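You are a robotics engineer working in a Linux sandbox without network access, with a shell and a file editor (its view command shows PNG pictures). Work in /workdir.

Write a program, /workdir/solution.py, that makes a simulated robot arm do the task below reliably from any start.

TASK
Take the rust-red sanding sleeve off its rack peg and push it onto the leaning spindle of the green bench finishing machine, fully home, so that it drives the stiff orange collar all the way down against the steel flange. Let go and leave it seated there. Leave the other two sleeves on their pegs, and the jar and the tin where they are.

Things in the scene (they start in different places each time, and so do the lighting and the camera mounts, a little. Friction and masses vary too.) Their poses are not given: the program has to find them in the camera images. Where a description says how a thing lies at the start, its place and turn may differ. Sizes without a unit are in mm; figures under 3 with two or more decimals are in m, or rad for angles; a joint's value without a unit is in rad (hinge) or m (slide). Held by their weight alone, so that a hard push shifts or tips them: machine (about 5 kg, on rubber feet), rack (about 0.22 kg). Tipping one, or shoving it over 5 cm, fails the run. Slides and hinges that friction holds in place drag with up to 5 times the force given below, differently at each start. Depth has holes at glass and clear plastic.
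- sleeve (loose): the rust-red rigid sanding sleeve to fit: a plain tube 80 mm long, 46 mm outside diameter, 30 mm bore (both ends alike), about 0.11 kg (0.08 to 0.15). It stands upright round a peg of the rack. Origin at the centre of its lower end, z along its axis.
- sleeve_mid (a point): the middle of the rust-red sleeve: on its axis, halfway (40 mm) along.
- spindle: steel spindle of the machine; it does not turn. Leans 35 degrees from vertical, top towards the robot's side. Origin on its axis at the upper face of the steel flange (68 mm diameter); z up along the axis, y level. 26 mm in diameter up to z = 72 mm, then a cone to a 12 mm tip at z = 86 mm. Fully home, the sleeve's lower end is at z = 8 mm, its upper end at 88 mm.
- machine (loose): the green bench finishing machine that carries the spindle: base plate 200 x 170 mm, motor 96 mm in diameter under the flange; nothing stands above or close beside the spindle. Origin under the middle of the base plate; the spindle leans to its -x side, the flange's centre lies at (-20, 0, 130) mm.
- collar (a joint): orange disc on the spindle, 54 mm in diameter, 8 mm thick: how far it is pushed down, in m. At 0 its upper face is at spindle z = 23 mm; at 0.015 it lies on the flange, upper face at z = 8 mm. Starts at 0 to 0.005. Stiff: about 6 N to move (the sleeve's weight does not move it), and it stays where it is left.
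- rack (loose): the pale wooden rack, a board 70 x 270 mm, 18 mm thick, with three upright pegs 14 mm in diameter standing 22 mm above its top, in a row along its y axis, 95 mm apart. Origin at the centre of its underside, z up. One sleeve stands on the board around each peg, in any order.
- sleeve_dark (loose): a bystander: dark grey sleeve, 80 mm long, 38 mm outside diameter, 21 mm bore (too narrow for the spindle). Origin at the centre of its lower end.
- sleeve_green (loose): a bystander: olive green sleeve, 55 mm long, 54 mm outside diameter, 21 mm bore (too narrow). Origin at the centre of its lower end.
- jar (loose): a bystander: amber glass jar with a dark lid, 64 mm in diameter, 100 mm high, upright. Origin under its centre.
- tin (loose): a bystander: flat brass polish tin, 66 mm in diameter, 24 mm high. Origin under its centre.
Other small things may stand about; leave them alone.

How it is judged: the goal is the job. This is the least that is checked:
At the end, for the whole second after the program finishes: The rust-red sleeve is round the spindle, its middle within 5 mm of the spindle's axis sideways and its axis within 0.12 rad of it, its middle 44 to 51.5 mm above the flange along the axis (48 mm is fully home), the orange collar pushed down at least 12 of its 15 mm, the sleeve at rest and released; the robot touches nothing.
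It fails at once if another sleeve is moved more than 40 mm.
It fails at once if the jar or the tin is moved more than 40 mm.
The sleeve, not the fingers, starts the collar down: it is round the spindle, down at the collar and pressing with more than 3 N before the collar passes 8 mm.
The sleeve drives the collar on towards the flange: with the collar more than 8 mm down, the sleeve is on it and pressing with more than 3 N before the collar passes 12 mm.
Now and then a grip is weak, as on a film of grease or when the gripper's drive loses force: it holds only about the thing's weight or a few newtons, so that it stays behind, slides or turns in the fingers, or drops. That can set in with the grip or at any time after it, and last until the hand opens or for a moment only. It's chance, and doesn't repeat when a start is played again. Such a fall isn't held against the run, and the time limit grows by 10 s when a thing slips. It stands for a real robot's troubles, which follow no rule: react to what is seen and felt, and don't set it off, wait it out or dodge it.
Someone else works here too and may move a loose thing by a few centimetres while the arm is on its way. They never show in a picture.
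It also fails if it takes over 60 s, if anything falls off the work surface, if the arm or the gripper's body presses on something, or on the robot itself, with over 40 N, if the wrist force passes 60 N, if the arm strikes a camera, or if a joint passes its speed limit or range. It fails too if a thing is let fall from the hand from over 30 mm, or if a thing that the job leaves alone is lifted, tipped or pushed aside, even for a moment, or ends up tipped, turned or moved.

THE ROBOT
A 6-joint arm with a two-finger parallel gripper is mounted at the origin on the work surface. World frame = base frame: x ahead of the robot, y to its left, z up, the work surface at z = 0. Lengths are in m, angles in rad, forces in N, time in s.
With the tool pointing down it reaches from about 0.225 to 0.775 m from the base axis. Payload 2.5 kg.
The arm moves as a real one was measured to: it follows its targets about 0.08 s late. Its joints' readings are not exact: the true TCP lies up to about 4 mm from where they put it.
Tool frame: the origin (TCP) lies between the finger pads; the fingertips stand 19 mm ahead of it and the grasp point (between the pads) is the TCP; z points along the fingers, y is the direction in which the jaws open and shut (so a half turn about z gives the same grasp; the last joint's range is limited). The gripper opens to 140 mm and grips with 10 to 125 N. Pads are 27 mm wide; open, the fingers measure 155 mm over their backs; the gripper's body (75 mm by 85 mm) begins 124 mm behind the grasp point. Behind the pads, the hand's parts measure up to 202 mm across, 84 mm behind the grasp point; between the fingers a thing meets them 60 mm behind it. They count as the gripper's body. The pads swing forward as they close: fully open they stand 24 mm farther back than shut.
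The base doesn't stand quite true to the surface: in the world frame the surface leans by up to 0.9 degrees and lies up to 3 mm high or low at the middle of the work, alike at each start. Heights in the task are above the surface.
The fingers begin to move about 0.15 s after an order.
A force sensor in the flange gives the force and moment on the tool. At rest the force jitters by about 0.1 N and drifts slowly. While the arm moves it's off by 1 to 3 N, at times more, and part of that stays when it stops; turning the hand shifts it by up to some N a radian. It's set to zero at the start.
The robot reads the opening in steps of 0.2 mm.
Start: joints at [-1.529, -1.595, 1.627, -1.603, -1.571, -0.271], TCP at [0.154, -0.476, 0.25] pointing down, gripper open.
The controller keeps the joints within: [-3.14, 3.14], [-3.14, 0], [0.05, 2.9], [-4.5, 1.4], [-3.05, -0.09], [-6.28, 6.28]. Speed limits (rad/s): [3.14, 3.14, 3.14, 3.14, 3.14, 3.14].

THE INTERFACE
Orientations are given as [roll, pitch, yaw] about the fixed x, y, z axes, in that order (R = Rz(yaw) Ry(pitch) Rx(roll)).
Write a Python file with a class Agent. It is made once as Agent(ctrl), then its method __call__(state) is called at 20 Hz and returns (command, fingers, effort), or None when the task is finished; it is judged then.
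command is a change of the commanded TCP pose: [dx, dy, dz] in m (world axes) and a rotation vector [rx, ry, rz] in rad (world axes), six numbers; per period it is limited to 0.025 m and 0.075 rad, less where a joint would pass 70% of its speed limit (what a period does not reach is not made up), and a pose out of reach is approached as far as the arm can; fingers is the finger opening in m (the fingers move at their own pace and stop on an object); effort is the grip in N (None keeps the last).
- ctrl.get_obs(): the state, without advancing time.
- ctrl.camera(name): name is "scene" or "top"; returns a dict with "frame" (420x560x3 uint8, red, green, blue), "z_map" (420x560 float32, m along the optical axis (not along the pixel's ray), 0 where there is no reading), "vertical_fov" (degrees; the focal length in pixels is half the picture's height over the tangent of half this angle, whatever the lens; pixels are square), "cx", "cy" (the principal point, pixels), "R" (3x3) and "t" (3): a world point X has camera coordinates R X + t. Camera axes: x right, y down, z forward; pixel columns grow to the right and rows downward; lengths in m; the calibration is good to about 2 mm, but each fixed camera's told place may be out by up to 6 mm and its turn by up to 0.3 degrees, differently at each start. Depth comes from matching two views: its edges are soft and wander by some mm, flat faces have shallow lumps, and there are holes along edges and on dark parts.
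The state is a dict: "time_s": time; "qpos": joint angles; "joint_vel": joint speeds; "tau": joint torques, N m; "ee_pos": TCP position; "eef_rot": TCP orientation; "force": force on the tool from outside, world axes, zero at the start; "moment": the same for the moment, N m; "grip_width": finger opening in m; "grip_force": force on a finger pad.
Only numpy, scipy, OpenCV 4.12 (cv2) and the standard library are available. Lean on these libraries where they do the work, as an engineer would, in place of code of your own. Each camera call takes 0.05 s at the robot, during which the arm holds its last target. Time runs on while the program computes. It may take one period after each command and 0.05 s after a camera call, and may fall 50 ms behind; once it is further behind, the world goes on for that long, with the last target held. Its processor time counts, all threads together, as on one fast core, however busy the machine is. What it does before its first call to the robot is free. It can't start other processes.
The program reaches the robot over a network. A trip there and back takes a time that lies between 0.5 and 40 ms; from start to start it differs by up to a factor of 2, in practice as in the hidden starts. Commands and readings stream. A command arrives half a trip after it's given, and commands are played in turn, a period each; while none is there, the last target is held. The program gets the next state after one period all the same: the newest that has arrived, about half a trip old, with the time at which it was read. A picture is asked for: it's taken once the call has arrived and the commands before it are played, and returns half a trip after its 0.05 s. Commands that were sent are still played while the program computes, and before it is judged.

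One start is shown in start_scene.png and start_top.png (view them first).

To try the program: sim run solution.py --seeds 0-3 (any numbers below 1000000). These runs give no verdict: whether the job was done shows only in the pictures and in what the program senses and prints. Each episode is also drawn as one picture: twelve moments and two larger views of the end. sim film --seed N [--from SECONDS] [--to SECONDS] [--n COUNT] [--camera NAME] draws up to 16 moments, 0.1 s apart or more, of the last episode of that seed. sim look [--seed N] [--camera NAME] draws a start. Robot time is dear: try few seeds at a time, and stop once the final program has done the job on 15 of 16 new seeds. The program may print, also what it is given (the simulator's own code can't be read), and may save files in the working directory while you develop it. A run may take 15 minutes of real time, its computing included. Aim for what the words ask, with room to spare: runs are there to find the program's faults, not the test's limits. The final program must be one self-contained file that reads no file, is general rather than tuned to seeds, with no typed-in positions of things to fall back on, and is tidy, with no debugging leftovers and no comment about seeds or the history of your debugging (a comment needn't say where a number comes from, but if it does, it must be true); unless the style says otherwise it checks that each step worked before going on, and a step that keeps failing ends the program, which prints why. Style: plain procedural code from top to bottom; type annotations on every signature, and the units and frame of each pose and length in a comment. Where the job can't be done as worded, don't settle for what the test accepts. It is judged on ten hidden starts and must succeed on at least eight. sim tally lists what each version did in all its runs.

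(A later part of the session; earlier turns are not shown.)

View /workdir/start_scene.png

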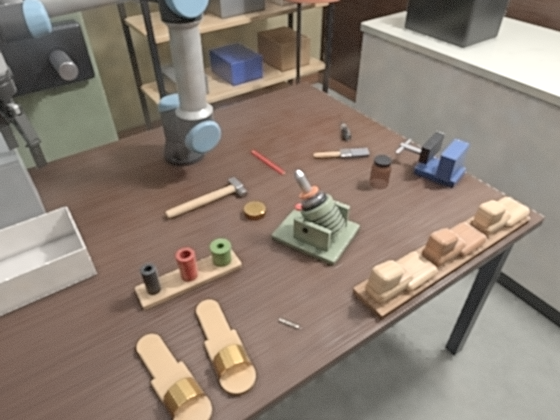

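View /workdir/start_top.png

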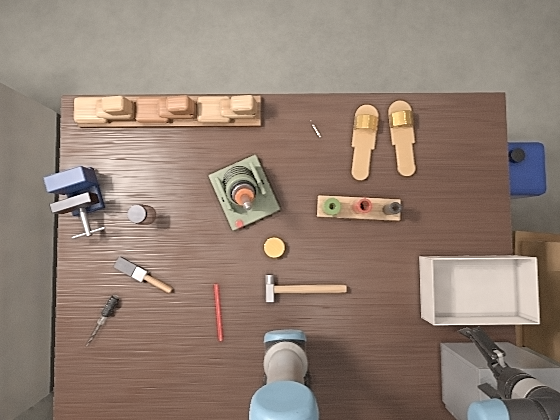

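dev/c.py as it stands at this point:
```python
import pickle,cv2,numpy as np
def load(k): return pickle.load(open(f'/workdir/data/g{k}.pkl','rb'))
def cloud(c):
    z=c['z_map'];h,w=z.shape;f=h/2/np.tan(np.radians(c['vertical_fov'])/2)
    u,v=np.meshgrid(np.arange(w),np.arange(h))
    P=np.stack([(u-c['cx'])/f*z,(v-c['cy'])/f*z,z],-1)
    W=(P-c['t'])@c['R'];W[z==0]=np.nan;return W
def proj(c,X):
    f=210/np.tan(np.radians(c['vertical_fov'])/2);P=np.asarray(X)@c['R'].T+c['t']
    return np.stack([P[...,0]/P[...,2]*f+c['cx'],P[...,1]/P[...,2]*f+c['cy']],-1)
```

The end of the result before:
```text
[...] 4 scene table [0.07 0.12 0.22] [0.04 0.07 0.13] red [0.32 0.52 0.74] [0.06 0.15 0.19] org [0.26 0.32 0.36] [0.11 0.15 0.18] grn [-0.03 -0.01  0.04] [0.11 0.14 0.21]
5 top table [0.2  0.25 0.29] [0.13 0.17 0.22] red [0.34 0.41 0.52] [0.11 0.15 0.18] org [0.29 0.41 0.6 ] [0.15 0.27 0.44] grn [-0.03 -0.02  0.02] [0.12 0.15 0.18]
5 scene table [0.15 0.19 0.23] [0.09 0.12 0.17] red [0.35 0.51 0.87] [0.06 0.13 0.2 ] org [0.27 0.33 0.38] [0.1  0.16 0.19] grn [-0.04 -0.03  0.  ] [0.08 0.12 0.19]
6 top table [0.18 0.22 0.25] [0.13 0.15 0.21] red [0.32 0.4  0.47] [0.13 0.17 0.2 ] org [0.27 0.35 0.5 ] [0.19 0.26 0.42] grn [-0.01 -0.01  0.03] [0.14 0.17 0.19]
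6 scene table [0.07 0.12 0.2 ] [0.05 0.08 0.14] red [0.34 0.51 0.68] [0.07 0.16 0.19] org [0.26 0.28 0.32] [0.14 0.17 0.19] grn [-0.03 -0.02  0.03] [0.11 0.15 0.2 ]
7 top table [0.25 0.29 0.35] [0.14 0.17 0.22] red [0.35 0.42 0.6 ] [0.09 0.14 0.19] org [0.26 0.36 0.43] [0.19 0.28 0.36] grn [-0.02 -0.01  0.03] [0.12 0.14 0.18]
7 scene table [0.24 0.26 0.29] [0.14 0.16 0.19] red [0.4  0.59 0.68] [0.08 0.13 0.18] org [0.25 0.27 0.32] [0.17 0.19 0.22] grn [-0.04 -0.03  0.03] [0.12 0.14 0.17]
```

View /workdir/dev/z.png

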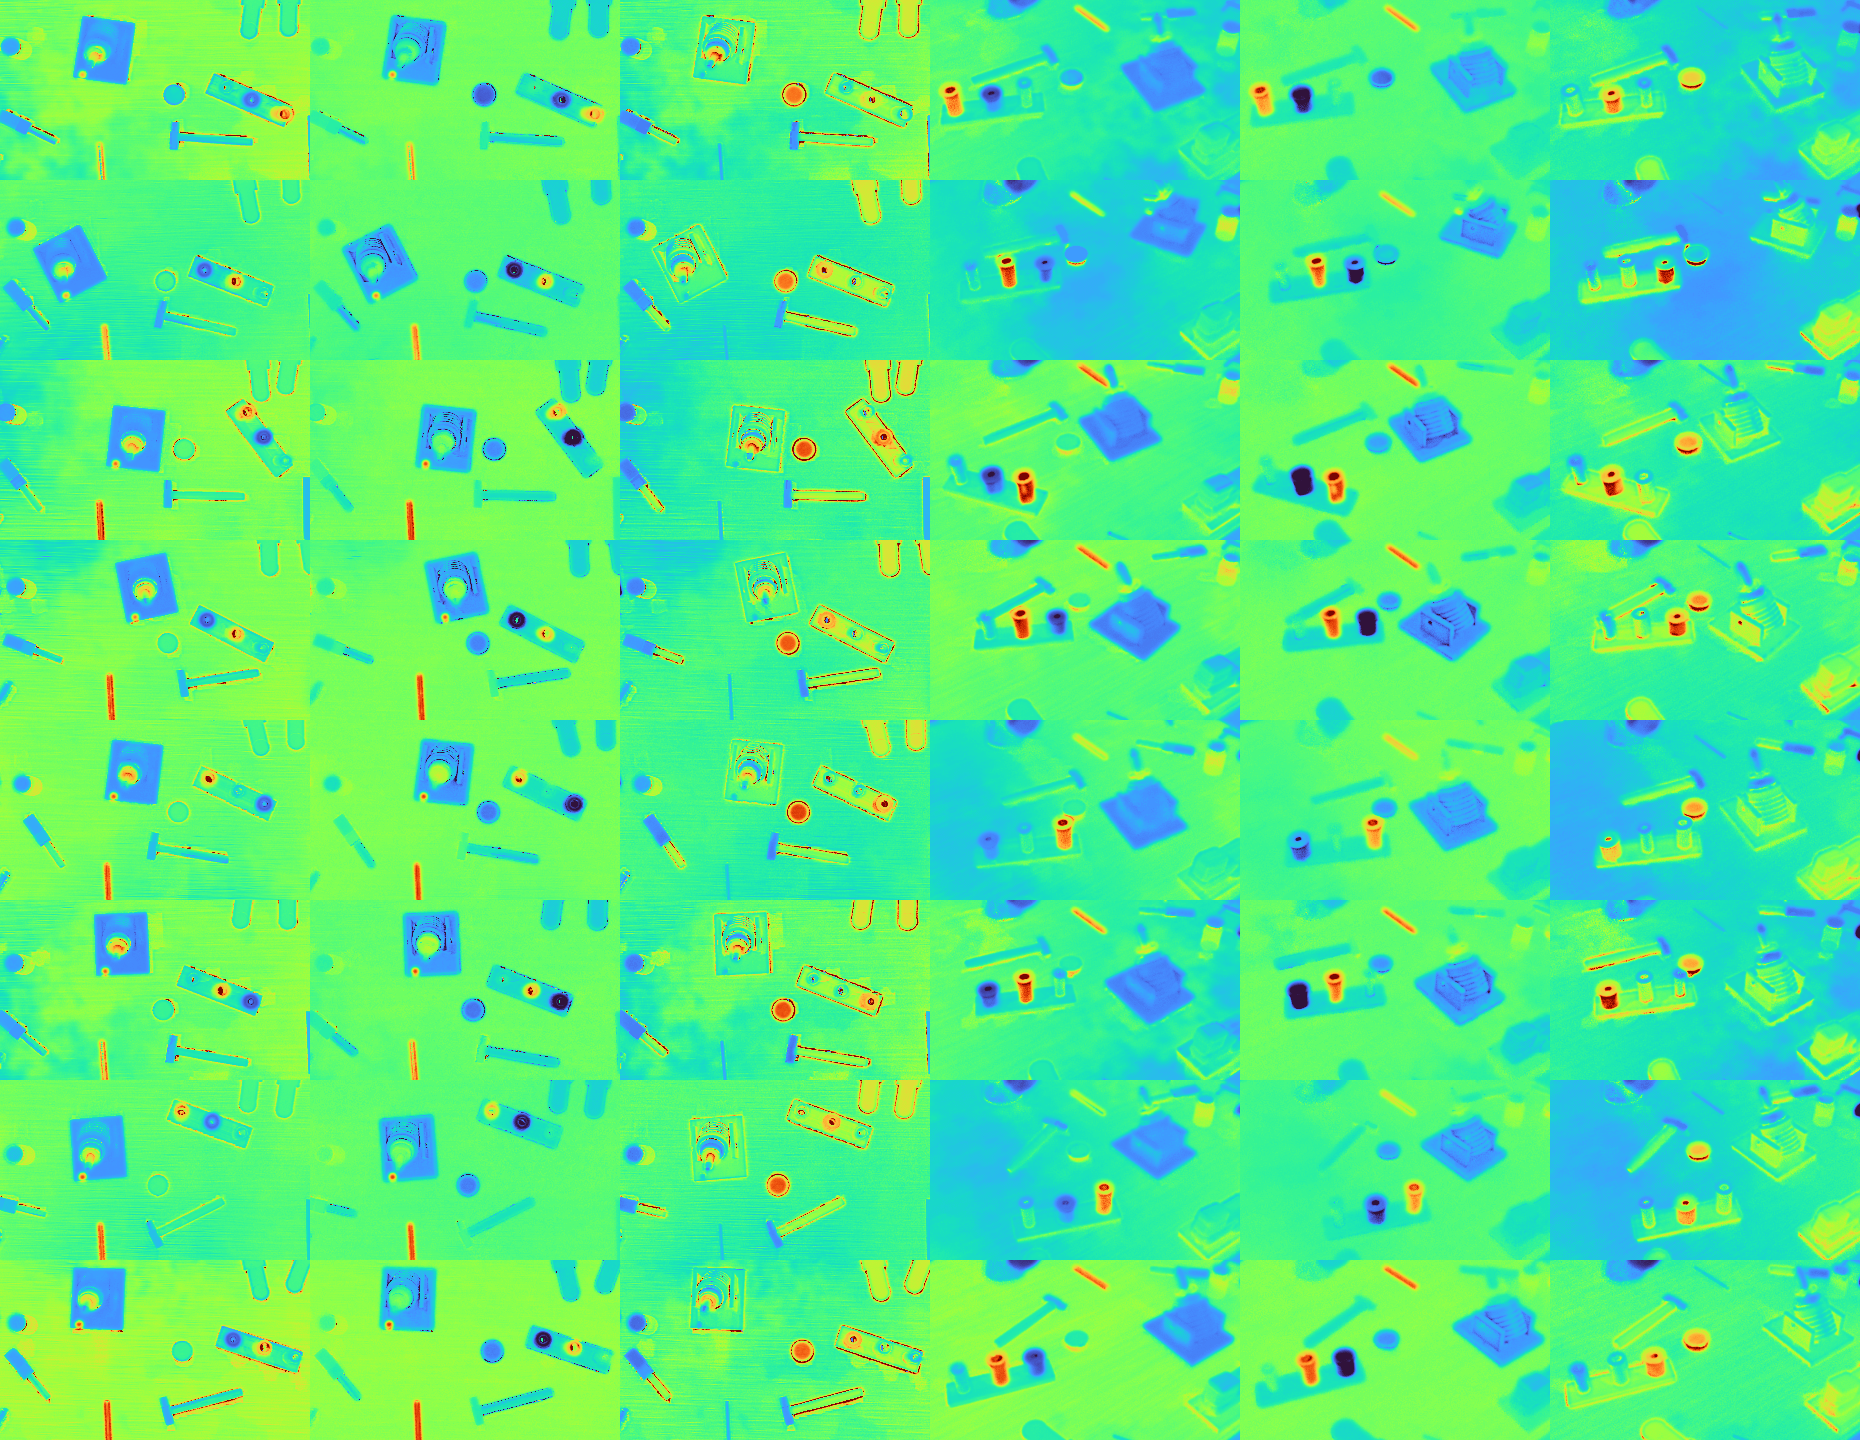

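```bash
cd /workdir/dev; cat > p0.py <<'E'
import cv2, numpy as np
from dataclasses import dataclass
from scipy.optimize import least_squares
from scipy import ndimage
from scipy.spatial.transform import Rotation as Rot
@dataclass
class View:
    rgb: np.ndarray; pts: np.ndarray; R: np.ndarray; t: np.ndarray; f: float; c: np.ndarray
def mkview(c):
    z=c['z_map'];h,w=z.shape;f=h/2/np.tan(np.radians(c['vertical_fov'])/2)
    u,v=np.meshgrid(np.arange(w),np.arange(h))
    P=np.stack([(u-c['cx'])/f*z,(v-c['cy'])/f*z,z],-1)
    W=(P-c['t'])@c['R'];W[z==0]=np.nan
    return View(c['frame'].astype(np.float32),W,c['R'],c['t'].copy(),f,np.array([c['cx'],c['cy']]))
def project(v,X):
    P=X@v.R.T+v.t; return P[...,:2]/P[...,2:]*v.f+v.c
def plane(v):
    P=v.pts[::3,::3].reshape(-1,3);P=P[(abs(P[:,2])<.02)&(P[:,0]>.2)&(P[:,0]<.8)&(abs(P[:,1])<.5)]
    A=np.c_[P[:,0]-.5,P[:,1],np.ones(len(P))];k=np.ones(len(P),bool)
    for tol in (.008,.006,.006,.006):
        p=np.linalg.lstsq(A[k],P[k,2])[0];k=abs(A@p-P[:,2])<tol
    return p
def edges(v,img,V,reach,mins):
    hull=cv2.convexHull(project(v,V).astype(np.float32))[:,0].astype(float)
    loop=np.vstack([hull,hull[:1]]);d=np.diff(loop,axis=0);L=np.linalg.norm(d,axis=1);s=np.r_[0,np.cumsum(L)]
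    at=np.arange(0,s[-1],1.0);i=np.searchsorted(s,at,side='right')-1
    p=loop[i]+d[i]*((at-s[i])/L[i])[:,None];n=np.c_[d[i,1],-d[i,0]]/L[i,None]
    o=np.arange(-reach-1,reach+1.01,.25);q=(p[:,None]+n[:,None]*o[None,:,None]).astype(np.float32)
    prof=cv2.remap(img,q[...,0],q[...,1],cv2.INTER_CUBIC)
    g=-ndimage.gaussian_filter1d(prof,3,axis=1,order=1,mode='nearest')*4
    j=g[:,4:-4].argmax(1)+4;gm=g[np.arange(len(j)),j]
    ok=(gm>mins)&(j>4)&(j<len(o)-5)
    return (p+n*o[j,None])[ok],n[ok],len(p)
def fit(views,imgs,solid,p0,reaches,mins):
    p=np.array(p0,float)
    for r in reaches:
        E=[edges(v,im,solid(p),r,mins) for v,im in zip(views,imgs)]
        def res(p):
            V=solid(p);return np.concatenate([(e[0]*e[1]).sum(1)-(e[1]@project(v,V).T).max(1) for v,e in zip(views,E)])
        s=least_squares(res,p,loss='cauchy',f_scale=max(.5,r/5),x_scale='jac',max_nfev=15);p=s.x
    return p,s.fun,E
def Rz(a): return Rot.from_euler('z',a).as_matrix()
A=np.linspace(0,2*np.pi,32,endpoint=False)
def cyl(c,ax,r,l):
    u=np.cross(ax,[0.1,1,0.013]);u/=np.linalg.norm(u);w=np.cross(ax,u);ring=r*(np.cos(A)[:,None]*u+np.sin(A)[:,None]*w)
    return np.vstack([c+ring+ax*l/2,c+ring-ax*l/2])
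BOX=np.array([[x,y,z] for x in(-1,1) for y in(-1,1) for z in(0,1)],float)
def rough_machine(v):
    r,g,b=np.moveaxis(v.rgb,-1,0);z=v.pts[...,2]
    m=((r-g)<0.04*g)&((g-b)>0.07*g)&(z>.008)&(z<.2)
    m=cv2.morphologyEx(m.astype(np.uint8),cv2.MORPH_CLOSE,np.ones((3,3)))
    n,lab,st,_=cv2.connectedComponentsWithStats(m);k=1+st[1:,4].argmax()
    P=v.pts[lab==k];P=P[np.isfinite(P[:,0])]
    (x,y),(a,b),ang=cv2.minAreaRect((P[:,:2]*1000).astype(np.float32));ang=np.radians(ang+(90 if a<b else 0))
    return np.array([x/1000,y/1000,(ang+np.pi/2)%np.pi-np.pi/2]),(a,b),np.median(P[P[:,2]<.035,2])
def rough_sleeve(v):
    r,g,b=np.moveaxis(v.rgb+8,-1,0);z=v.pts[...,2]
    m=(np.log(r*b/g/g)>.2)&(z>.03)&(z<.12)&(v.pts[...,0]>.2)&(abs(v.pts[...,1])<.5)
    n,lab,st,_=cv2.connectedComponentsWithStats(m.astype(np.uint8));k=1+st[1:,4].argmax()
    return np.median(v.pts[lab==k],0)
E
cat > t1.py <<'E'
from p0 import *
from c import load
np.set_printoptions(precision=1,suppress=True,linewidth=200)
tiles=[]
def tile(v,V,E):
    uv=project(v,V);c=uv.mean(0).astype(int);S=4;o=c-50
    im=cv2.resize(cv2.cvtColor(v.rgb.astype(np.uint8),cv2.COLOR_RGB2BGR)[o[1]:o[1]+100,o[0]:o[0]+100],None,fx=S,fy=S,interpolation=cv2.INTER_CUBIC)
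    cv2.polylines(im,[cv2.convexHull(((uv-o+.5)*S-.5).round().astype(np.int32))],True,(255,255,0),1)
    for p in E[0]: cv2.circle(im,tuple(((p-o+.5)*S-.5).round().astype(int)),1,(255,0,0),-1)
    return im
for k in range(8):
    d=load(k);vs=[mkview(d[n][0]) for n in('top','scene')]
    m0,sz,h=rough_machine(vs[0]);pl=[plane(v) for v in vs];row=[]
    print(k,'planes',pl[0]*1e3,pl[1]*1e3,'size',np.array(sz),'h',(h-pl[0]@[m0[0]-.5,m0[1],1])*1e3)
    s0=rough_sleeve(vs[0])
    for v,p in zip(vs,pl):
        r,g,b=np.moveaxis(v.rgb,-1,0)
        z0=p@[m0[0]-.5,m0[1],1]
        sol=lambda q:(BOX*[.1,.085,.014]+[0,0,.004])@Rz(q[2]).T+[q[0],q[1],z0]
        q,f,E=fit([v],[g-.85*r],sol,m0,(6,3,2),2)
        row.append(tile(v,sol(q),E[0]))
        z1=p@[s0[0]-.5,s0[1],1]
        sol2=lambda q:cyl(np.array([q[0],q[1],z1+.058]),np.array([0,0,1.]),.023,.08)
        q2,f2,E=fit([v],[r-1.7*g+.7*b],sol2,s0[:2],(6,3,2),2)
        row.append(tile(v,sol2(q2),E[0]))
        print('   mach',q[:2]*1e3,np.degrees(q[2]).round(1),np.median(f).round(2),f.std().round(2),' sleeve',q2*1e3,np.median(f2).round(2),f2.std().round(2))
    tiles.append(np.hstack(row))
cv2.imwrite('z.png',np.vstack(tiles[:4]))
E
python3 t1.py
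```

View /workdir/dev/z.png

```text
0 planes [-4.6  5.5  3.7] [-10.3   8.2   5.1] size [167.7 196.3] h 20.524589578902475
   mach [618.  215.9] -9.1 -0.0 0.3  sleeve [ 412.5 -335.7] -0.22 0.73
   mach [600.4 226.5] -9.2 -0.75 0.65  sleeve [ 396.5 -333.8] -0.5 0.45
1 planes [-5.4 10.3 -9.1] [-3.2  7.3 -6.1] size [198.4 168.4] h 20.26547015774497
   mach [511.3 349.3] 26.4 -0.06 0.23  sleeve [ 443.3 -181.5] -0.26 0.65
   mach [505.  353.6] 26.3 -0.25 0.57  sleeve [ 439.4 -185. ] -0.84 0.57
2 planes [-0.4  5.9  4.5] [-3.   9.9 -2.9] size [167.1 196.6] h 19.784616103223662
   mach [525.8 115.3] -4.8 -0.0 0.27  sleeve [ 610.7 -234. ] -0.24 0.62
   mach [506.  124.9] -5.0 -0.0 0.81  sleeve [ 594.5 -225.6] -0.74 0.52
3 planes [-4.1  0.5  5.3] [-2.9  2.3 -3.8] size [197.1 166.8] h 19.753240738674997
   mach [602.  110.2] 12.8 -0.04 0.21  sleeve [ 458.2 -174.9] -0.29 0.55
   mach [595.1 121.2] 12.6 -0.25 0.63  sleeve [ 451.4 -167.7] -0.5 0.46
4 planes [-6.5  3.8 -4.2] [-7.7  4.8  6.7] size [166.4 195.3] h 20.553842634303106
   mach [613.5 145.4] -5.4 -0.0 0.36  sleeve [589.1 -99.3] -0.21 0.55
   mach [604.4 151.2] -5.2 -0.29 0.7  sleeve [583.8 -95.4] -0.54 0.57
5 planes [-4.6  5.6  0.2] [-8.4  3.3  2.2] size [196.6 168.1] h 19.956237813786032
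   mach [627.7 163.1] 1.3 -0.0 0.28  sleeve [ 469.8 -149.7] -0.23 0.54
   mach [620.9 166.8] 1.4 -0.75 0.6  sleeve [ 468.1 -151.4] -0.62 0.49
6 planes [-3.8  0.5 -3.2] [-1.9  5.2  2.2] size [196.7 166. ] h 20.497868450014565
   mach [555.8 236.2] 5.1 -0.0 0.27  sleeve [672.3 -32.4] -0.2 0.65
   mach [550.8 244.9] 5.2 -0.17 0.64  sleeve [671.5 -29.2] -0.63 0.49
7 planes [-0.4  3.   0.9] [-7.8  6.4  5.4] size [196.3 166.6] h 19.567020562224673
   mach [644.4 267.7] 0.5 -0.25 0.27  sleeve [ 496.8 -256.3] -0.36 0.73
   mach [644.  279.4] 0.3 0.05 0.75  sleeve [ 494.3 -251.2] -0.88 0.58
```

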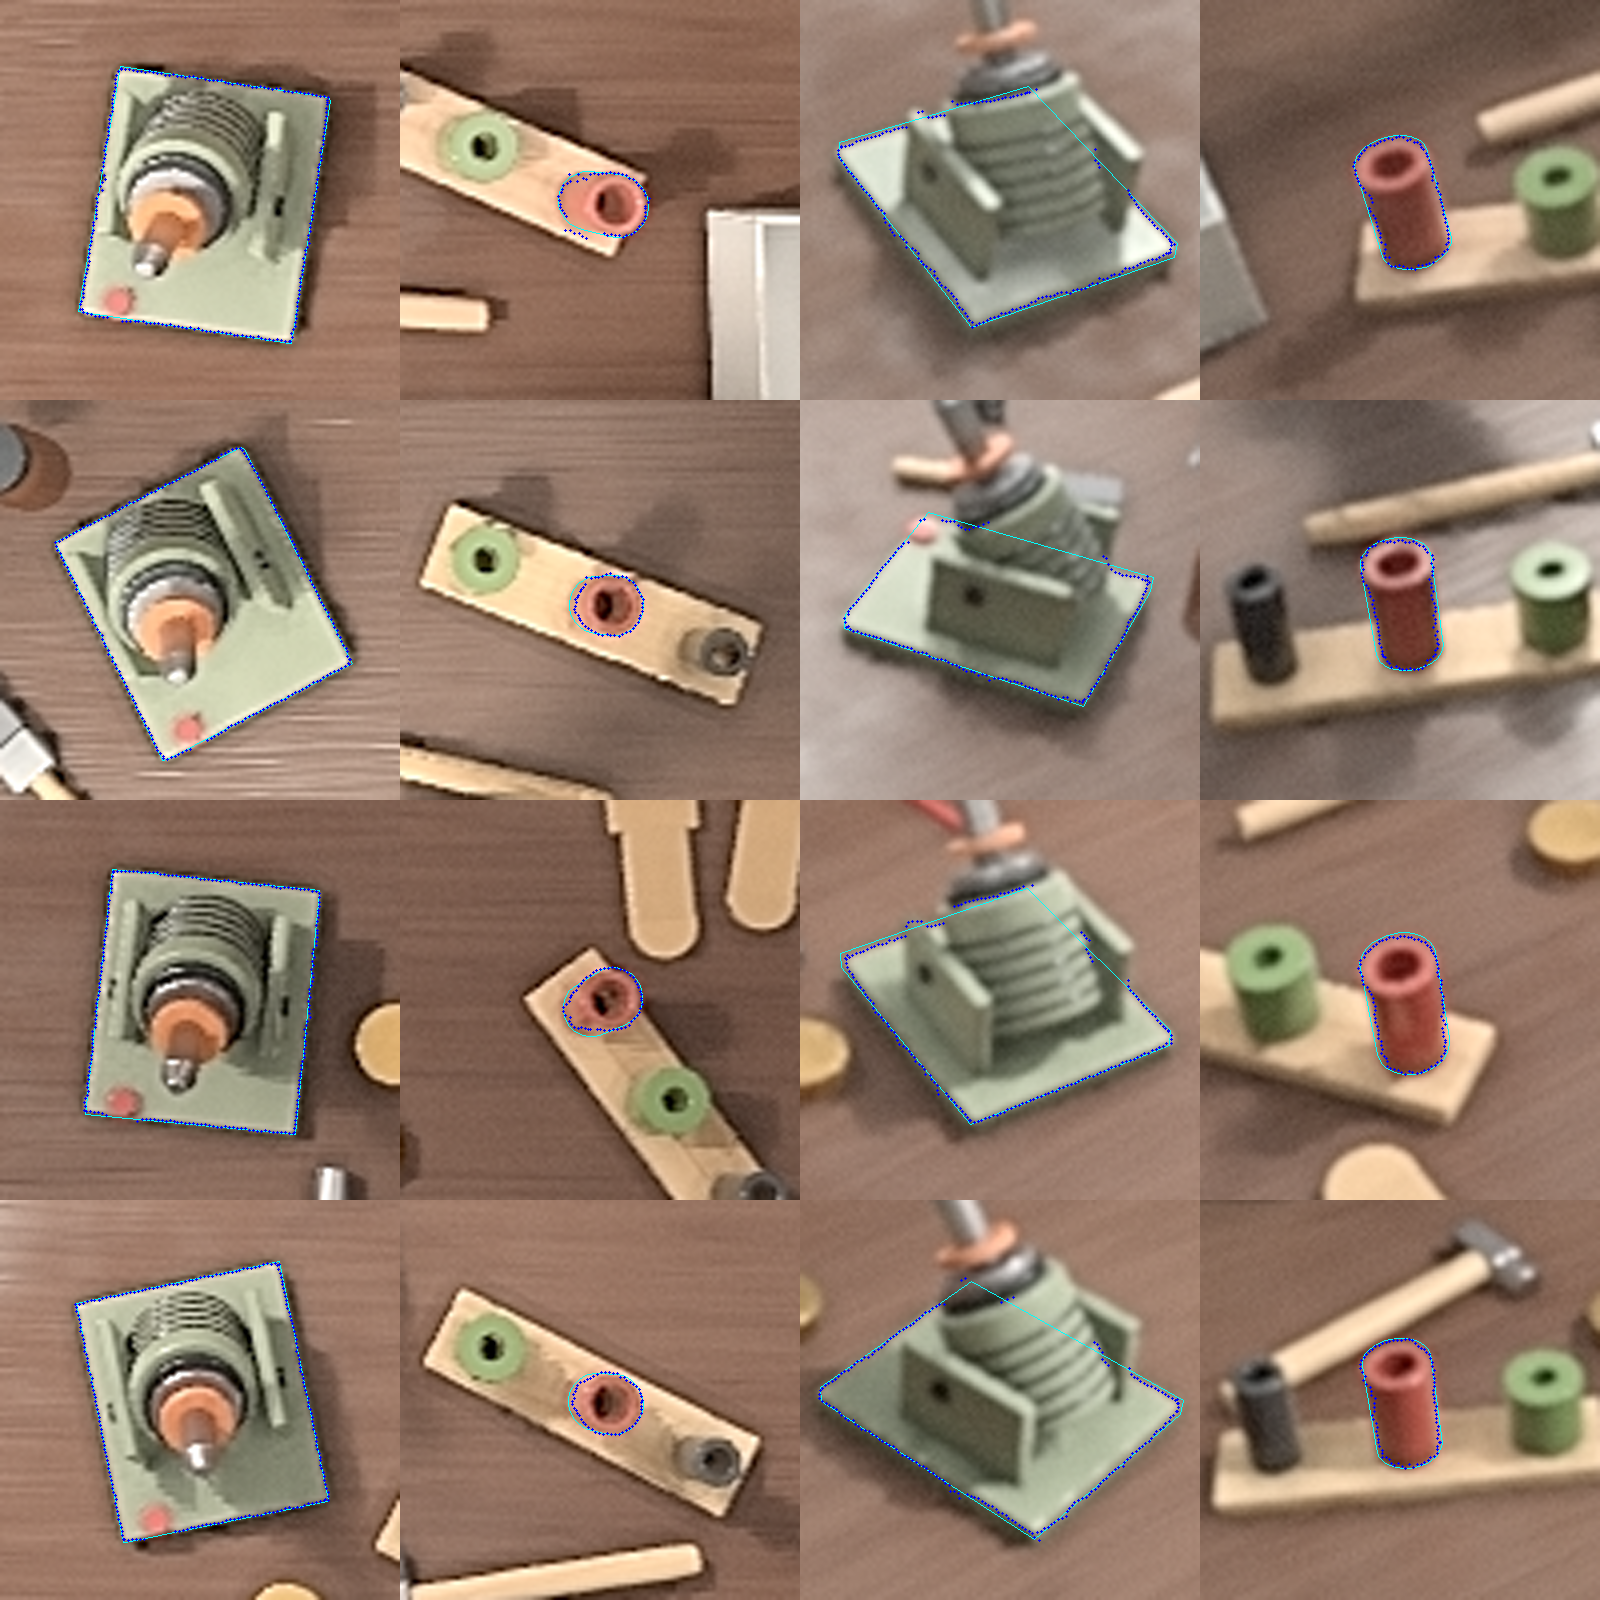

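```bash
cd /workdir; cat dev/p0.py > dev/e1.py; cat >> dev/e1.py <<'E'
import pickle
np.set_printoptions(precision=1,suppress=True,linewidth=200)
class Agent:
    def __init__(s,ctrl):
        s.c=ctrl;s.st=ctrl.get_obs();s.p=s.st['ee_pos'].copy();s.r=Rot.from_euler('xyz',s.st['eef_rot']);s.w=.14;s.e=60;s.g=s.run();s.log=[];s.pics={}
    def __call__(s,st):
        s.st=st;s.log.append((st,s.p.copy(),s.w));r=next(s.g,None)
        if r is None: pickle.dump((s.log,s.pics),open('/workdir/dev/e1.pkl','wb'))
        return r
    def step(s,p,r):
        c=np.r_[p-s.p,(r*s.r.inv()).as_rotvec()];s.p=p;s.r=r;return c,s.w,s.e
    def wait(s,t):
        for _ in range(int(t*20)): yield s.step(s.p,s.r)
    def move(s,p,r,v=.35):
        p0,r0=s.p,s.r;rv=(r*r0.inv()).as_rotvec();n=int(max(np.linalg.norm(p-p0)/v,np.linalg.norm(rv)/1.1,.25)*1.57*20)+1
        for i in range(1,n+1):
            a=(1-np.cos(np.pi*i/n))/2;yield s.step(p0+(p-p0)*a,Rot.from_rotvec(rv*a)*r0)
    def snap(s,n):
        yield from s.wait(.4)
        s.pics[n]=(s.st,[s.c.camera(k) for k in('top','scene')]);print(n,s.st['time_s'],(s.st['ee_pos']-s.p)*1e3,s.st['force'],s.st['grip_width'],s.st['grip_force'])
    def run(s):
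        yield from s.snap('start')
        vs=[mkview(c) for c in s.pics['start'][1]];m0,_,_=rough_machine(vs[0]);s0=rough_sleeve(vs[0]);M=[];S=[]
        for v in vs:
            p=plane(v);r,g,b=np.moveaxis(v.rgb,-1,0);z0=p@[m0[0]-.5,m0[1],1];z1=p@[s0[0]-.5,s0[1],1]
            q=fit([v],[g-.85*r],lambda q:(BOX*[.1,.085,0]+[0,0,.02])@Rz(q[2]).T+[q[0],q[1],z0],m0,(6,3,2),2)[0];M.append(np.r_[q,z0])
            q=fit([v],[r-1.7*g+.7*b],lambda q:cyl(np.array([q[0],q[1],z1+.058]),np.array([0,0,1.]),.023,.08),s0[:2],(6,3,2),2)[0];S.append(np.r_[q,z1])
        print(np.array(M)*1e3,np.array(S)*1e3);M=np.mean(M,0);S=np.mean(S,0)
        r=Rot.from_euler('xyz',[np.pi,0,-np.pi/2-.45]);s.w=.09
        for h in (.25,.17,.13,.068):
            yield from s.move(S+[0,0,h],r,.35 if h>.2 else .1);yield from s.snap(f'h{h}')
        s.w=0.03;yield from s.wait(1);yield from s.snap('grip')
        yield from s.move(S+[0,0,.2],r,.2);yield from s.snap('lift')
        Rm=Rot.from_euler('z',M[2]);ax=Rm.apply([-np.sin(.6109),0,np.cos(.6109)]);F=np.r_[M[:2],M[3]]+Rm.apply([-.02,0,.13])
        r2=Rm*Rot.from_euler('y',-.6109)*Rot.from_euler('xyz',[np.pi,0,-np.pi]);print('F',F*1e3,ax)
        yield from s.move(F+ax*(.086+.05+.04),r2);yield from s.snap('pre')
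        yield from s.move(F+ax*(.086+.05+.012),r2);yield from s.snap('pre2')
        f0=s.st['force'].copy();h=.148
        while h>.05:
            f=s.st['force']-f0;fa=f@ax;fl=f-fa*ax;h=(s.p-F)@ax
            print(round(s.st['time_s'],2),round(h*1e3,2),round((s.st['ee_pos']-F)@ax*1e3,2),round(fa,1),r2.inv().apply(fl)[:2],s.st['grip_width'])
            if fa>40 or (h>.09 and fa>12): break
            v=.02 if h>.082 else .005
            n=np.linalg.norm(fl)
            yield s.step(s.p-ax*v*.05+fl/max(n,1e-6)*min(max(n-2,0)*.00004,.0005),r2)
        for i in range(8):
            yield from s.wait(.05);print((s.st['force']-f0)@ax,(s.st['ee_pos']-F)@ax*1e3)
        yield from s.snap('in')
        if h<.08:
            s.w=.08;yield from s.wait(.7);yield from s.snap('open')
        yield from s.move(s.p+ax*.1,r2,.15);yield from s.snap('out')
E
sim run dev/e1.py --seeds 3-3; ls pics
```

```text
seed 3: ran (18.29 s)
  peaks (forces smoothed over 0.04 s; joint_speed as a share of its limit): {'wrist_N': 37.96, 'joint_speed': 0.46}; upsets: ['machine was moved 25 mm at 11.8 s']
  printed:
    start 0.3833 [-0. -0. -0.] [-0.1  0.3  0.2] 0.14007 0.0
    [[601.5 109.8 228.2   4.8]
     [602.4 115.2 114.   -3.6]] [[ 458.1 -174.8    5.3]
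     [ 450.7 -167.6   -3.9]]
    h0.25 2.8917 [-0.  0. -0.] [-0.  -1.6 -0.6] 0.08993 0.0
    h0.17 4.7583 [-0. -0.  0.] [-0.3 -1.3 -0.1] 0.08993 0.0
    h0.13 5.9667 [-0.  0. -0.] [ 1.  -1.1 -0.4] 0.08993 0.0
    h0.068 7.5333 [-0. -0. -0.] [ 0.6 -1.5 -0.6] 0.08993 0.0
    grip 9.1 [ 0.2 -0.2  0.4] [ 0.3 -1.5  4.8] 0.043930000000000004 58.741659620834525
    lift 10.7083 [-0.1  0.  -0.1] [-0.2 -1.2 -2.2] 0.043930000000000004 59.22933070910403
    F [582.3 109.1 130.6] [-0.6 -0.1  0.8]
    pre 12.875 [-0.1  0.  -0.2] [-0.4 -2.5 -2. ] 0.043930000000000004 59.25470355494781
    pre2 13.8333 [-0.1  0.  -0.2] [-0.1 -2.2 -1.4] 0.043930000000000004 59.25484864163991
    13.83 148.0 147.87 0.0 [0. 0.] 0.043930000000000004
    14.05 147.0 147.87 -0.0 [ 0.1 -0.2] 0.043930000000000004
    14.1 146.0 147.6 0.6 [0.4 0.1] 0.043930000000000004
    14.15 145.0 146.89 0.6 [ 0.6 -0. ] 0.043930000000000004
    14.2 144.0 145.95 -0.2 [0.5 0.1] 0.043930000000000004
    14.25 143.0 144.95 -0.0 [ 0.5 -0.1] 0.043930000000000004
    14.3 142.0 143.95 -0.1 [ 0.3 -0.3] 0.043930000000000004
    14.35 141.0 142.94 -0.3 [ 0.2 -0.7] 0.043930000000000004
    14.4 140.0 142.1 16.7 [ 2.6 -1.2] 0.043930000000000004
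    33.977131501725 141.68595207322815
    38.782419210001514 141.51413349495783
    39.036668461637554 141.5529197107544
    38.993371479869225 141.55514457778793
    38.67481120944237 141.56041366487833
    38.745120582372806 141.56680174696444
    38.338595961036745 141.56887071843343
    38.500924611959434 141.5688147160753
    in 15.2 [ 0.4 -0.1  2.2] [-27.3  -7.4  26.1] 0.043930000000000004 62.0839316506931
    out 16.8167 [-0.1 -0.  -0.2] [-0.9 -2.9 -1.8] 0.043930000000000004 59.262622502551494
seed 3 drawn, picture: /workdir/pics/film_9_3.png
1 run
film_9_3.png
```

```bash
cd /workdir/dev; cat > v4.py <<'E'
from c import *
log,pics=pickle.load(open('e1.pkl','rb'))
T=[]
for n in ['h0.25','h0.17','h0.13','h0.068','grip','lift','pre','pre2']:
    st,cs=pics[n]
    for c in cs:
        u,v=proj(c,st['ee_pos']).astype(int);im=cv2.copyMakeBorder(cv2.cvtColor(c['frame'],cv2.COLOR_RGB2BGR),100,100,100,100,0)
        im=cv2.resize(im[v+25:v+175,u+25:u+175],None,fx=3,fy=3,interpolation=cv2.INTER_CUBIC);cv2.circle(im,(226,226),2,(0,255,255),-1);cv2.putText(im,n,(5,20),0,.7,(0,255,255));T.append(im)
cv2.imwrite('z.png',np.vstack([np.hstack(T[i:i+4]) for i in range(0,16,4)]))
for st,p,w in log:
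    if 7.4<st['time_s']<9 : print(round(st['time_s'],2),w,round(st['grip_width'],4),round(st['grip_force'],1),st['force'].round(1))
E
python3 v4.py
```

View /workdir/dev/z.png

View /workdir/pics/film_9_3.png

```text
7.43 0.09 0.0899 0.0 [ 0.7 -1.3 -0.6]
7.48 0.09 0.0899 0.0 [ 0.4 -1.7 -0.6]
7.53 0.09 0.0899 0.0 [ 0.6 -1.5 -0.6]
7.75 0.03 0.0899 0.0 [ 0.7 -1.5 -0.5]
7.8 0.03 0.0899 0.0 [ 0.7 -1.8 -0.7]
7.85 0.03 0.0899 0.0 [ 0.7 -1.5 -0.6]
7.9 0.03 0.0876 0.0 [ 0.4 -1.5 -0.5]
7.95 0.03 0.0759 0.0 [ 0.4 -1.6 -0.7]
8.0 0.03 0.0635 0.0 [ 0.7 -1.5 -0.5]
8.05 0.03 0.0511 0.0 [ 0.6 -1.7 -0.6]
8.1 0.03 0.0439 58.7 [ 0.4 -0.9  4.9]
8.15 0.03 0.0439 58.7 [ 0.3 -1.6  4.8]
8.2 0.03 0.0439 58.7 [ 0.4 -1.4  4.8]
8.25 0.03 0.0439 58.7 [ 0.4 -1.5  4.6]
8.3 0.03 0.0439 58.7 [ 0.2 -1.5  4.9]
8.35 0.03 0.0439 58.7 [ 0.4 -1.6  4.6]
8.4 0.03 0.0439 58.7 [ 0.2 -1.5  4.9]
8.45 0.03 0.0439 58.7 [ 0.2 -1.5  4.7]
8.5 0.03 0.0439 58.7 [ 0.  -1.7  4.7]
8.55 0.03 0.0439 58.7 [ 0.2 -1.9  4.7]
8.6 0.03 0.0439 58.7 [ 0.2 -1.6  4.8]
8.65 0.03 0.0439 58.7 [ 0.2 -1.7  5. ]
8.7 0.03 0.0439 58.7 [ 0.1 -1.6  4.7]
8.75 0.03 0.0439 58.7 [ 0.4 -1.7  4.8]
8.8 0.03 0.0439 58.7 [ 0.2 -1.4  4.9]
8.85 0.03 0.0439 58.7 [ 0.2 -1.8  4.8]
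8.9 0.03 0.0439 58.7 [ 0.2 -1.5  4.7]
8.95 0.03 0.0439 58.7 [-0.1 -1.6  5. ]
```

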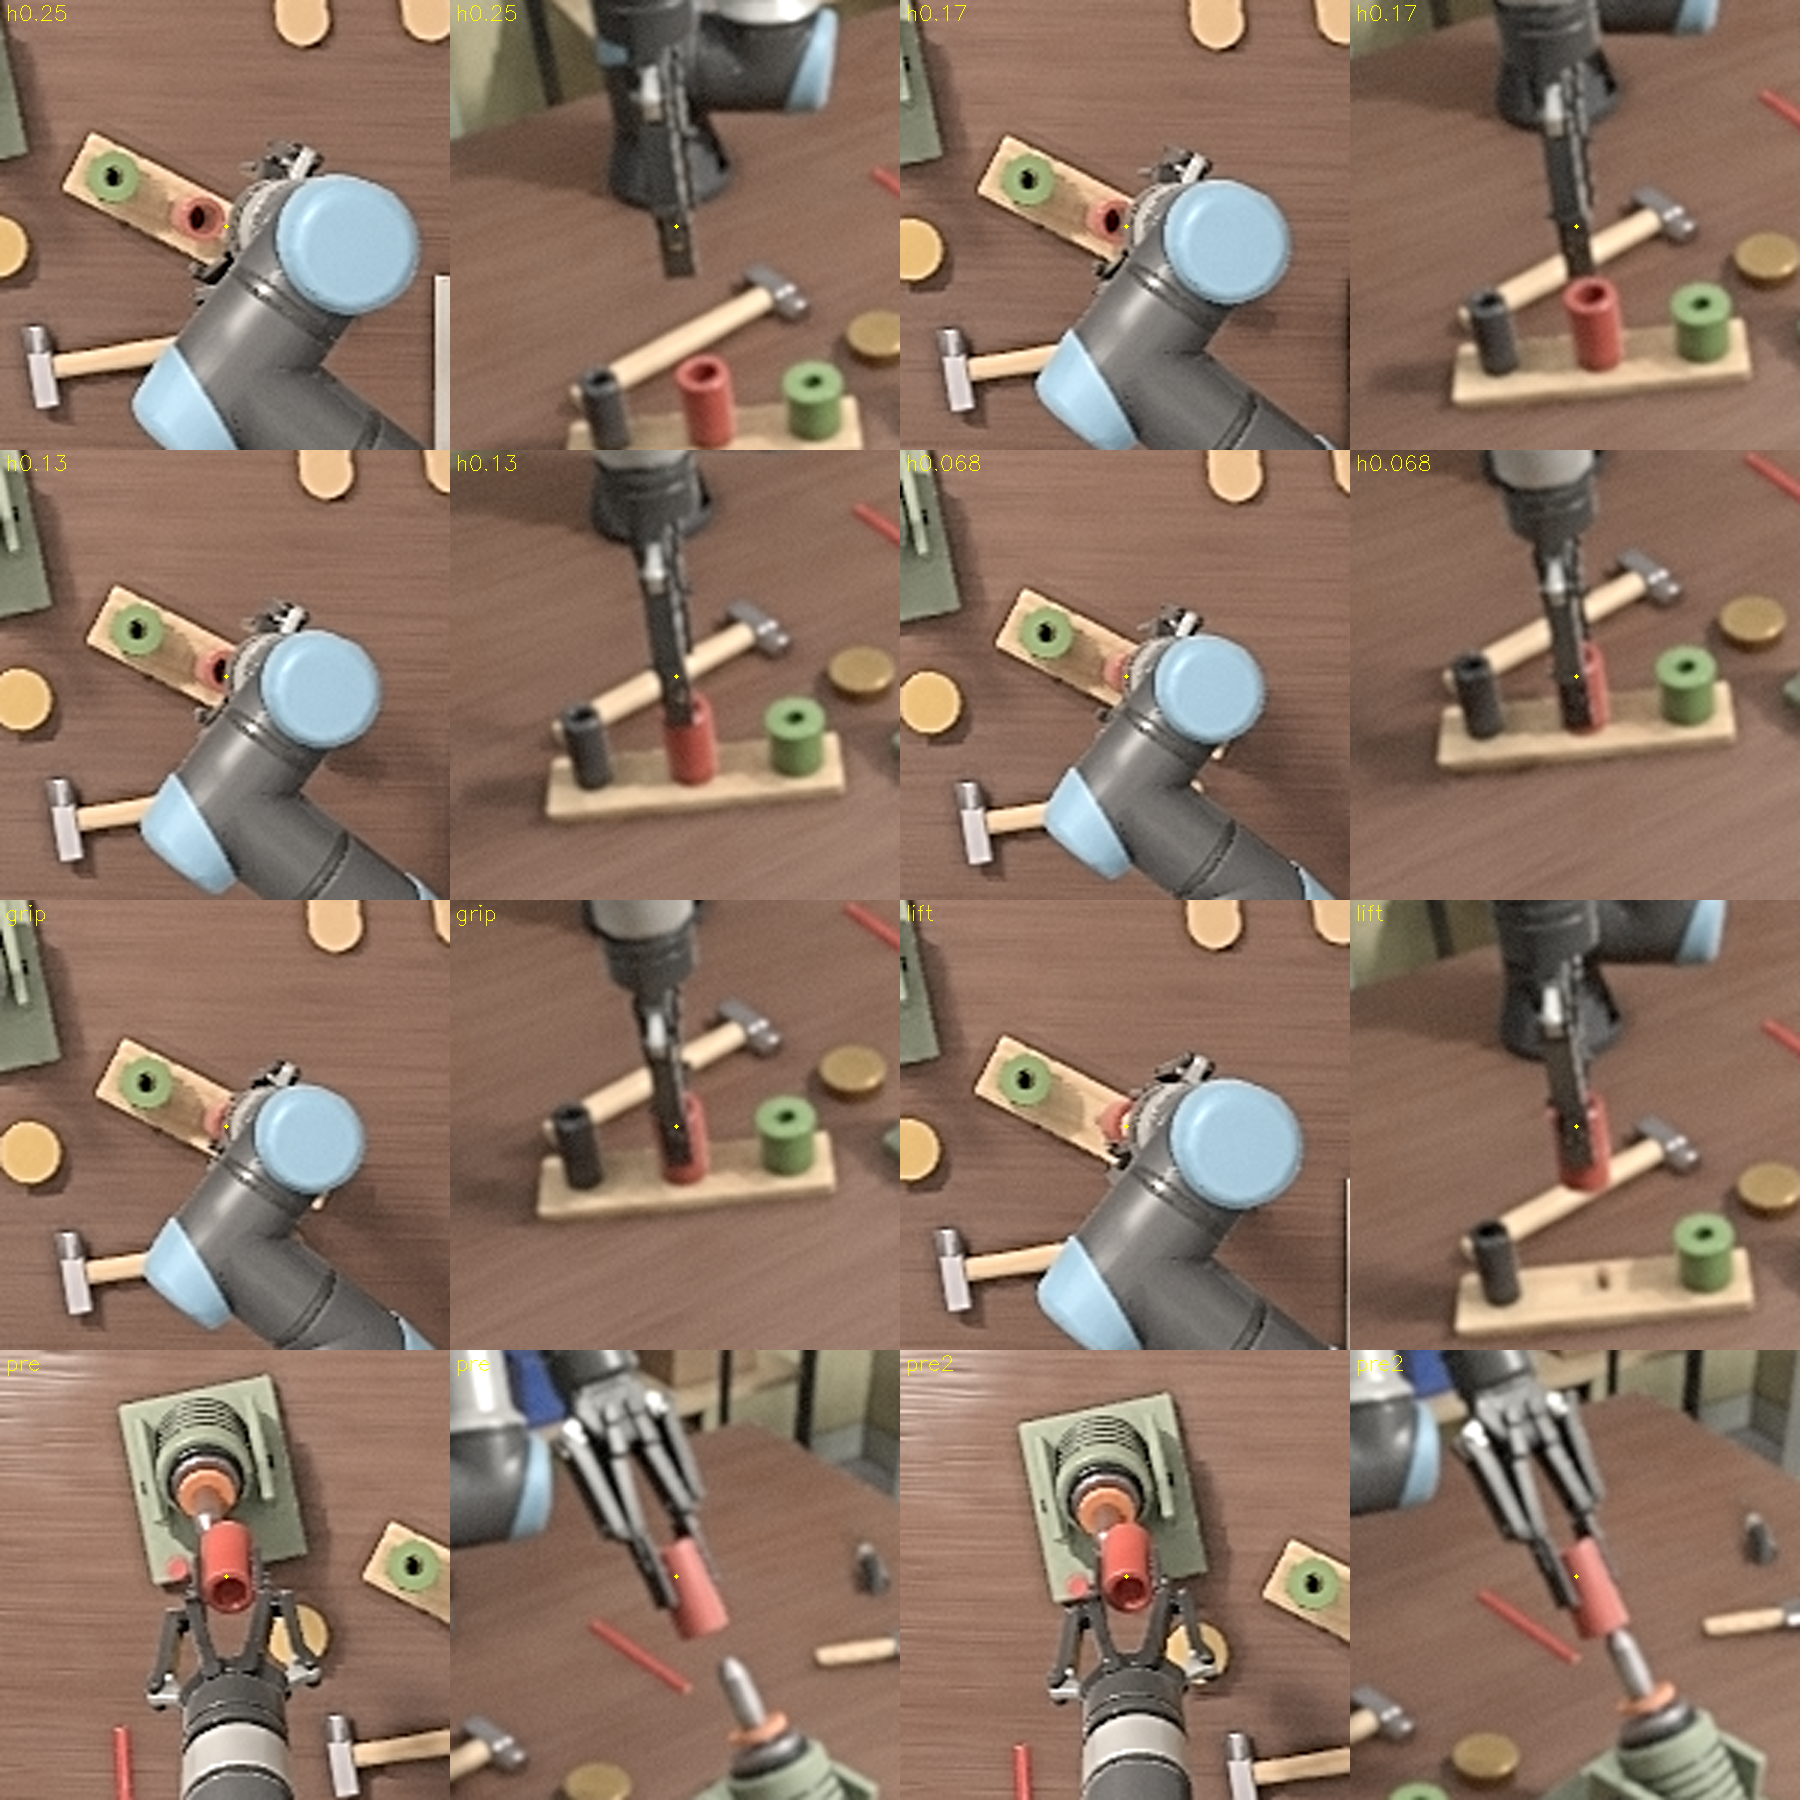

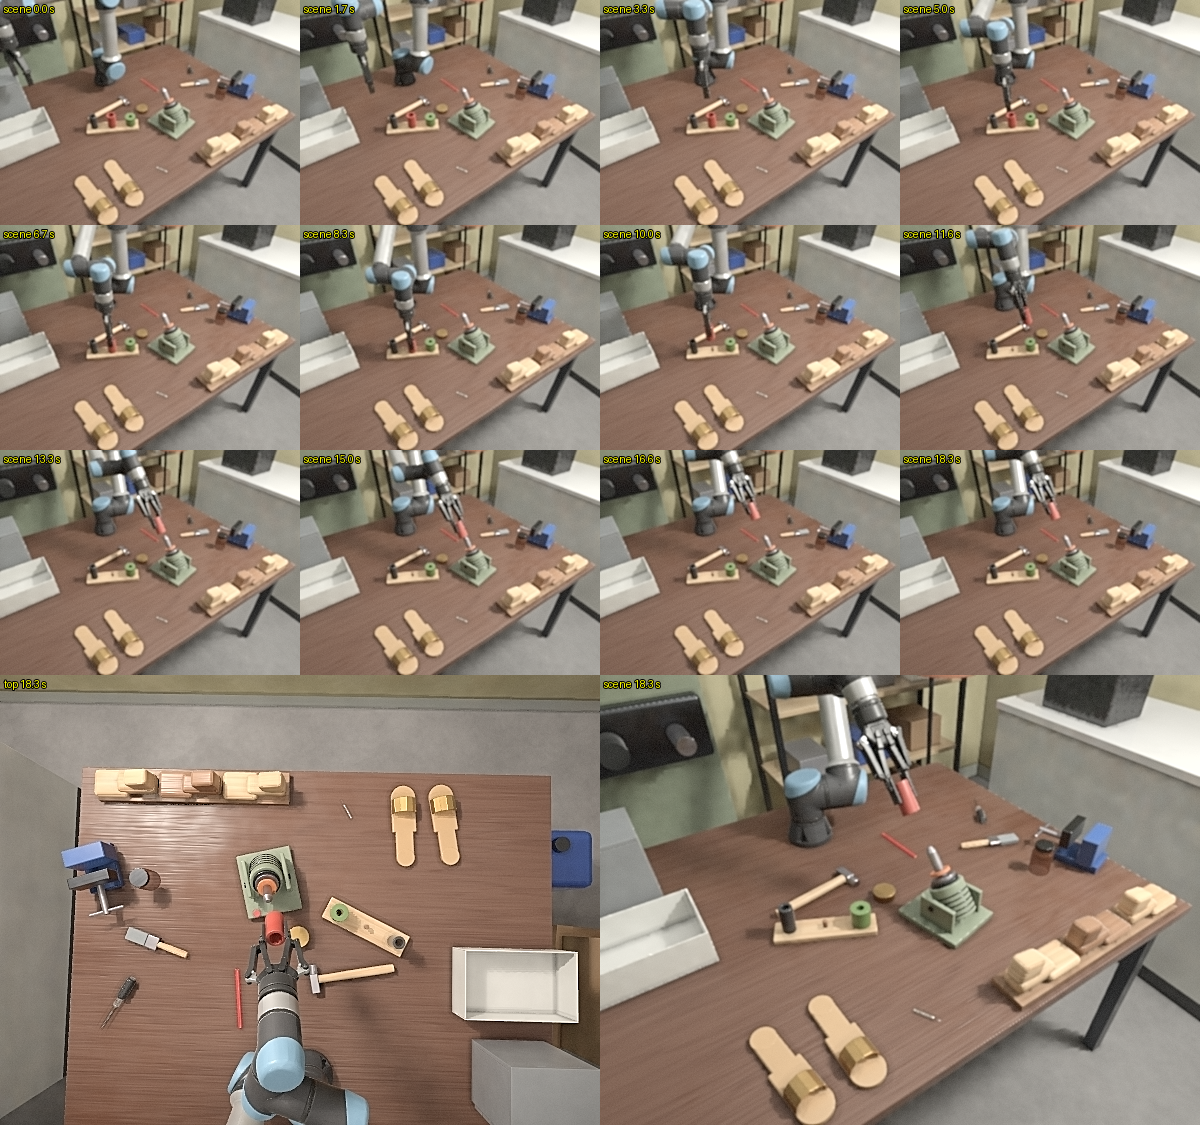

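```bash
cd /workdir/dev; cat > t2.py <<'E'
from p0 import *
import pickle
np.set_printoptions(precision=1,suppress=True,linewidth=200)
log,pics=pickle.load(open('e1.pkl','rb'))
def fk(q):
    d=[.1625,0,0,.1333,.0997,.0996];a=[0,-.425,-.3922,0,0,0];al=[np.pi/2,0,0,np.pi/2,-np.pi/2,0];T=np.diag([-1.,-1,1,1]);o=[]
    for i in range(6):
        c,s=np.cos(q[i]),np.sin(q[i]);ca,sa=np.cos(al[i]),np.sin(al[i])
        T=T@np.array([[c,-s*ca,s*sa,a[i]*c],[s,c*ca,-c*sa,a[i]*s],[0,sa,ca,d[i]],[0,0,0,1]]);o.append(T[:3,3])
    return o
for n in ['h0.25','h0.17','h0.13','h0.068','lift']:
    st,cs=pics[n];v=mkview(cs[0]);r,g,b=np.moveaxis(v.rgb,-1,0);p=st['ee_pos']
    print(n,'wrist',(fk(st['qpos'])[4]-p)*1e3)
    m=(b-r>30)&(np.linalg.norm(v.pts[...,:2]-p[:2],axis=-1)<.025);h=np.median(v.pts[m][:,2])-p[2]-.0053
    for th in (.008,.014,.02):
        sol=lambda q:cyl(p+[q[0],q[1],h-.003-th/2],np.array([0,0,1.]),q[2],th)
        q,f,E=fit([v],[b-r],sol,[0,0,.04],(8,4,2),2);print('  ',round(h*1e3,1),th,q*1e3,f.std().round(2))
for n in ['start','pre','pre2','lift']:
  for c in pics[n][1]:
    v=mkview(c);r,g,b=np.moveaxis(v.rgb+8,-1,0);m=np.linalg.norm(v.pts-pics[n][0]['ee_pos'],axis=-1)<.05
    if m.any(): print(n,np.percentile(np.log(r*b/g/g)[m],[10,25,50,75,90])*100)
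E
python3 t2.py
```

```text
h0.25 wrist [ -0.5  -0.5 324.4]
   381.2 0.008 [ 1.3  1.  38.1] 0.6
   381.2 0.014 [ 1.1  0.5 37.7] 0.58
   381.2 0.02 [ 0.8 -0.1 37.2] 0.61
h0.17 wrist [ -0.5  -0.5 324.3]
   380.6 0.008 [ 1.3  0.4 38. ] 0.51
   380.6 0.014 [ 1.2 -0.1 37.7] 0.48
   380.6 0.02 [ 1.1 -0.5 37.4] 0.46
h0.13 wrist [ -0.5  -0.5 324.3]
   381.1 0.008 [ 1.6  0.4 38. ] 0.48
   381.1 0.014 [ 1.6 -0.  37.7] 0.43
   381.1 0.02 [ 1.5 -0.6 37.3] 0.41
h0.068 wrist [ -0.5  -0.5 324.3]
   380.7 0.008 [ 1.6 -0.  38. ] 0.43
   380.7 0.014 [ 1.5 -0.6 37.6] 0.41
   380.7 0.02 [ 1.5 -1.  37.4] 0.41
lift wrist [ -0.4  -0.6 324.3]
   381.0 0.008 [ 1.7  0.7 38.1] 0.53
   381.0 0.014 [ 1.6  0.1 37.7] 0.5
   381.0 0.02 [ 1.2 -0.4 37.3] 0.5
start [-1.5 -1.4 -0.8 -0.3 -0.1]
start [-11.4  -6.1   1.2   4.1   4.5]
pre [16.7 38.7 48.2 53.6 70.4]
pre [ 2.2  9.7 32.9 40.4 43.6]
pre2 [20.9 39.5 48.7 53.7 71.5]
pre2 [ 1.8 11.4 32.8 40.6 43.8]
lift [ 6.3 13.3 23.2 30.  33.4]
lift [-0.2  5.9 18.3 29.7 40.4]
```

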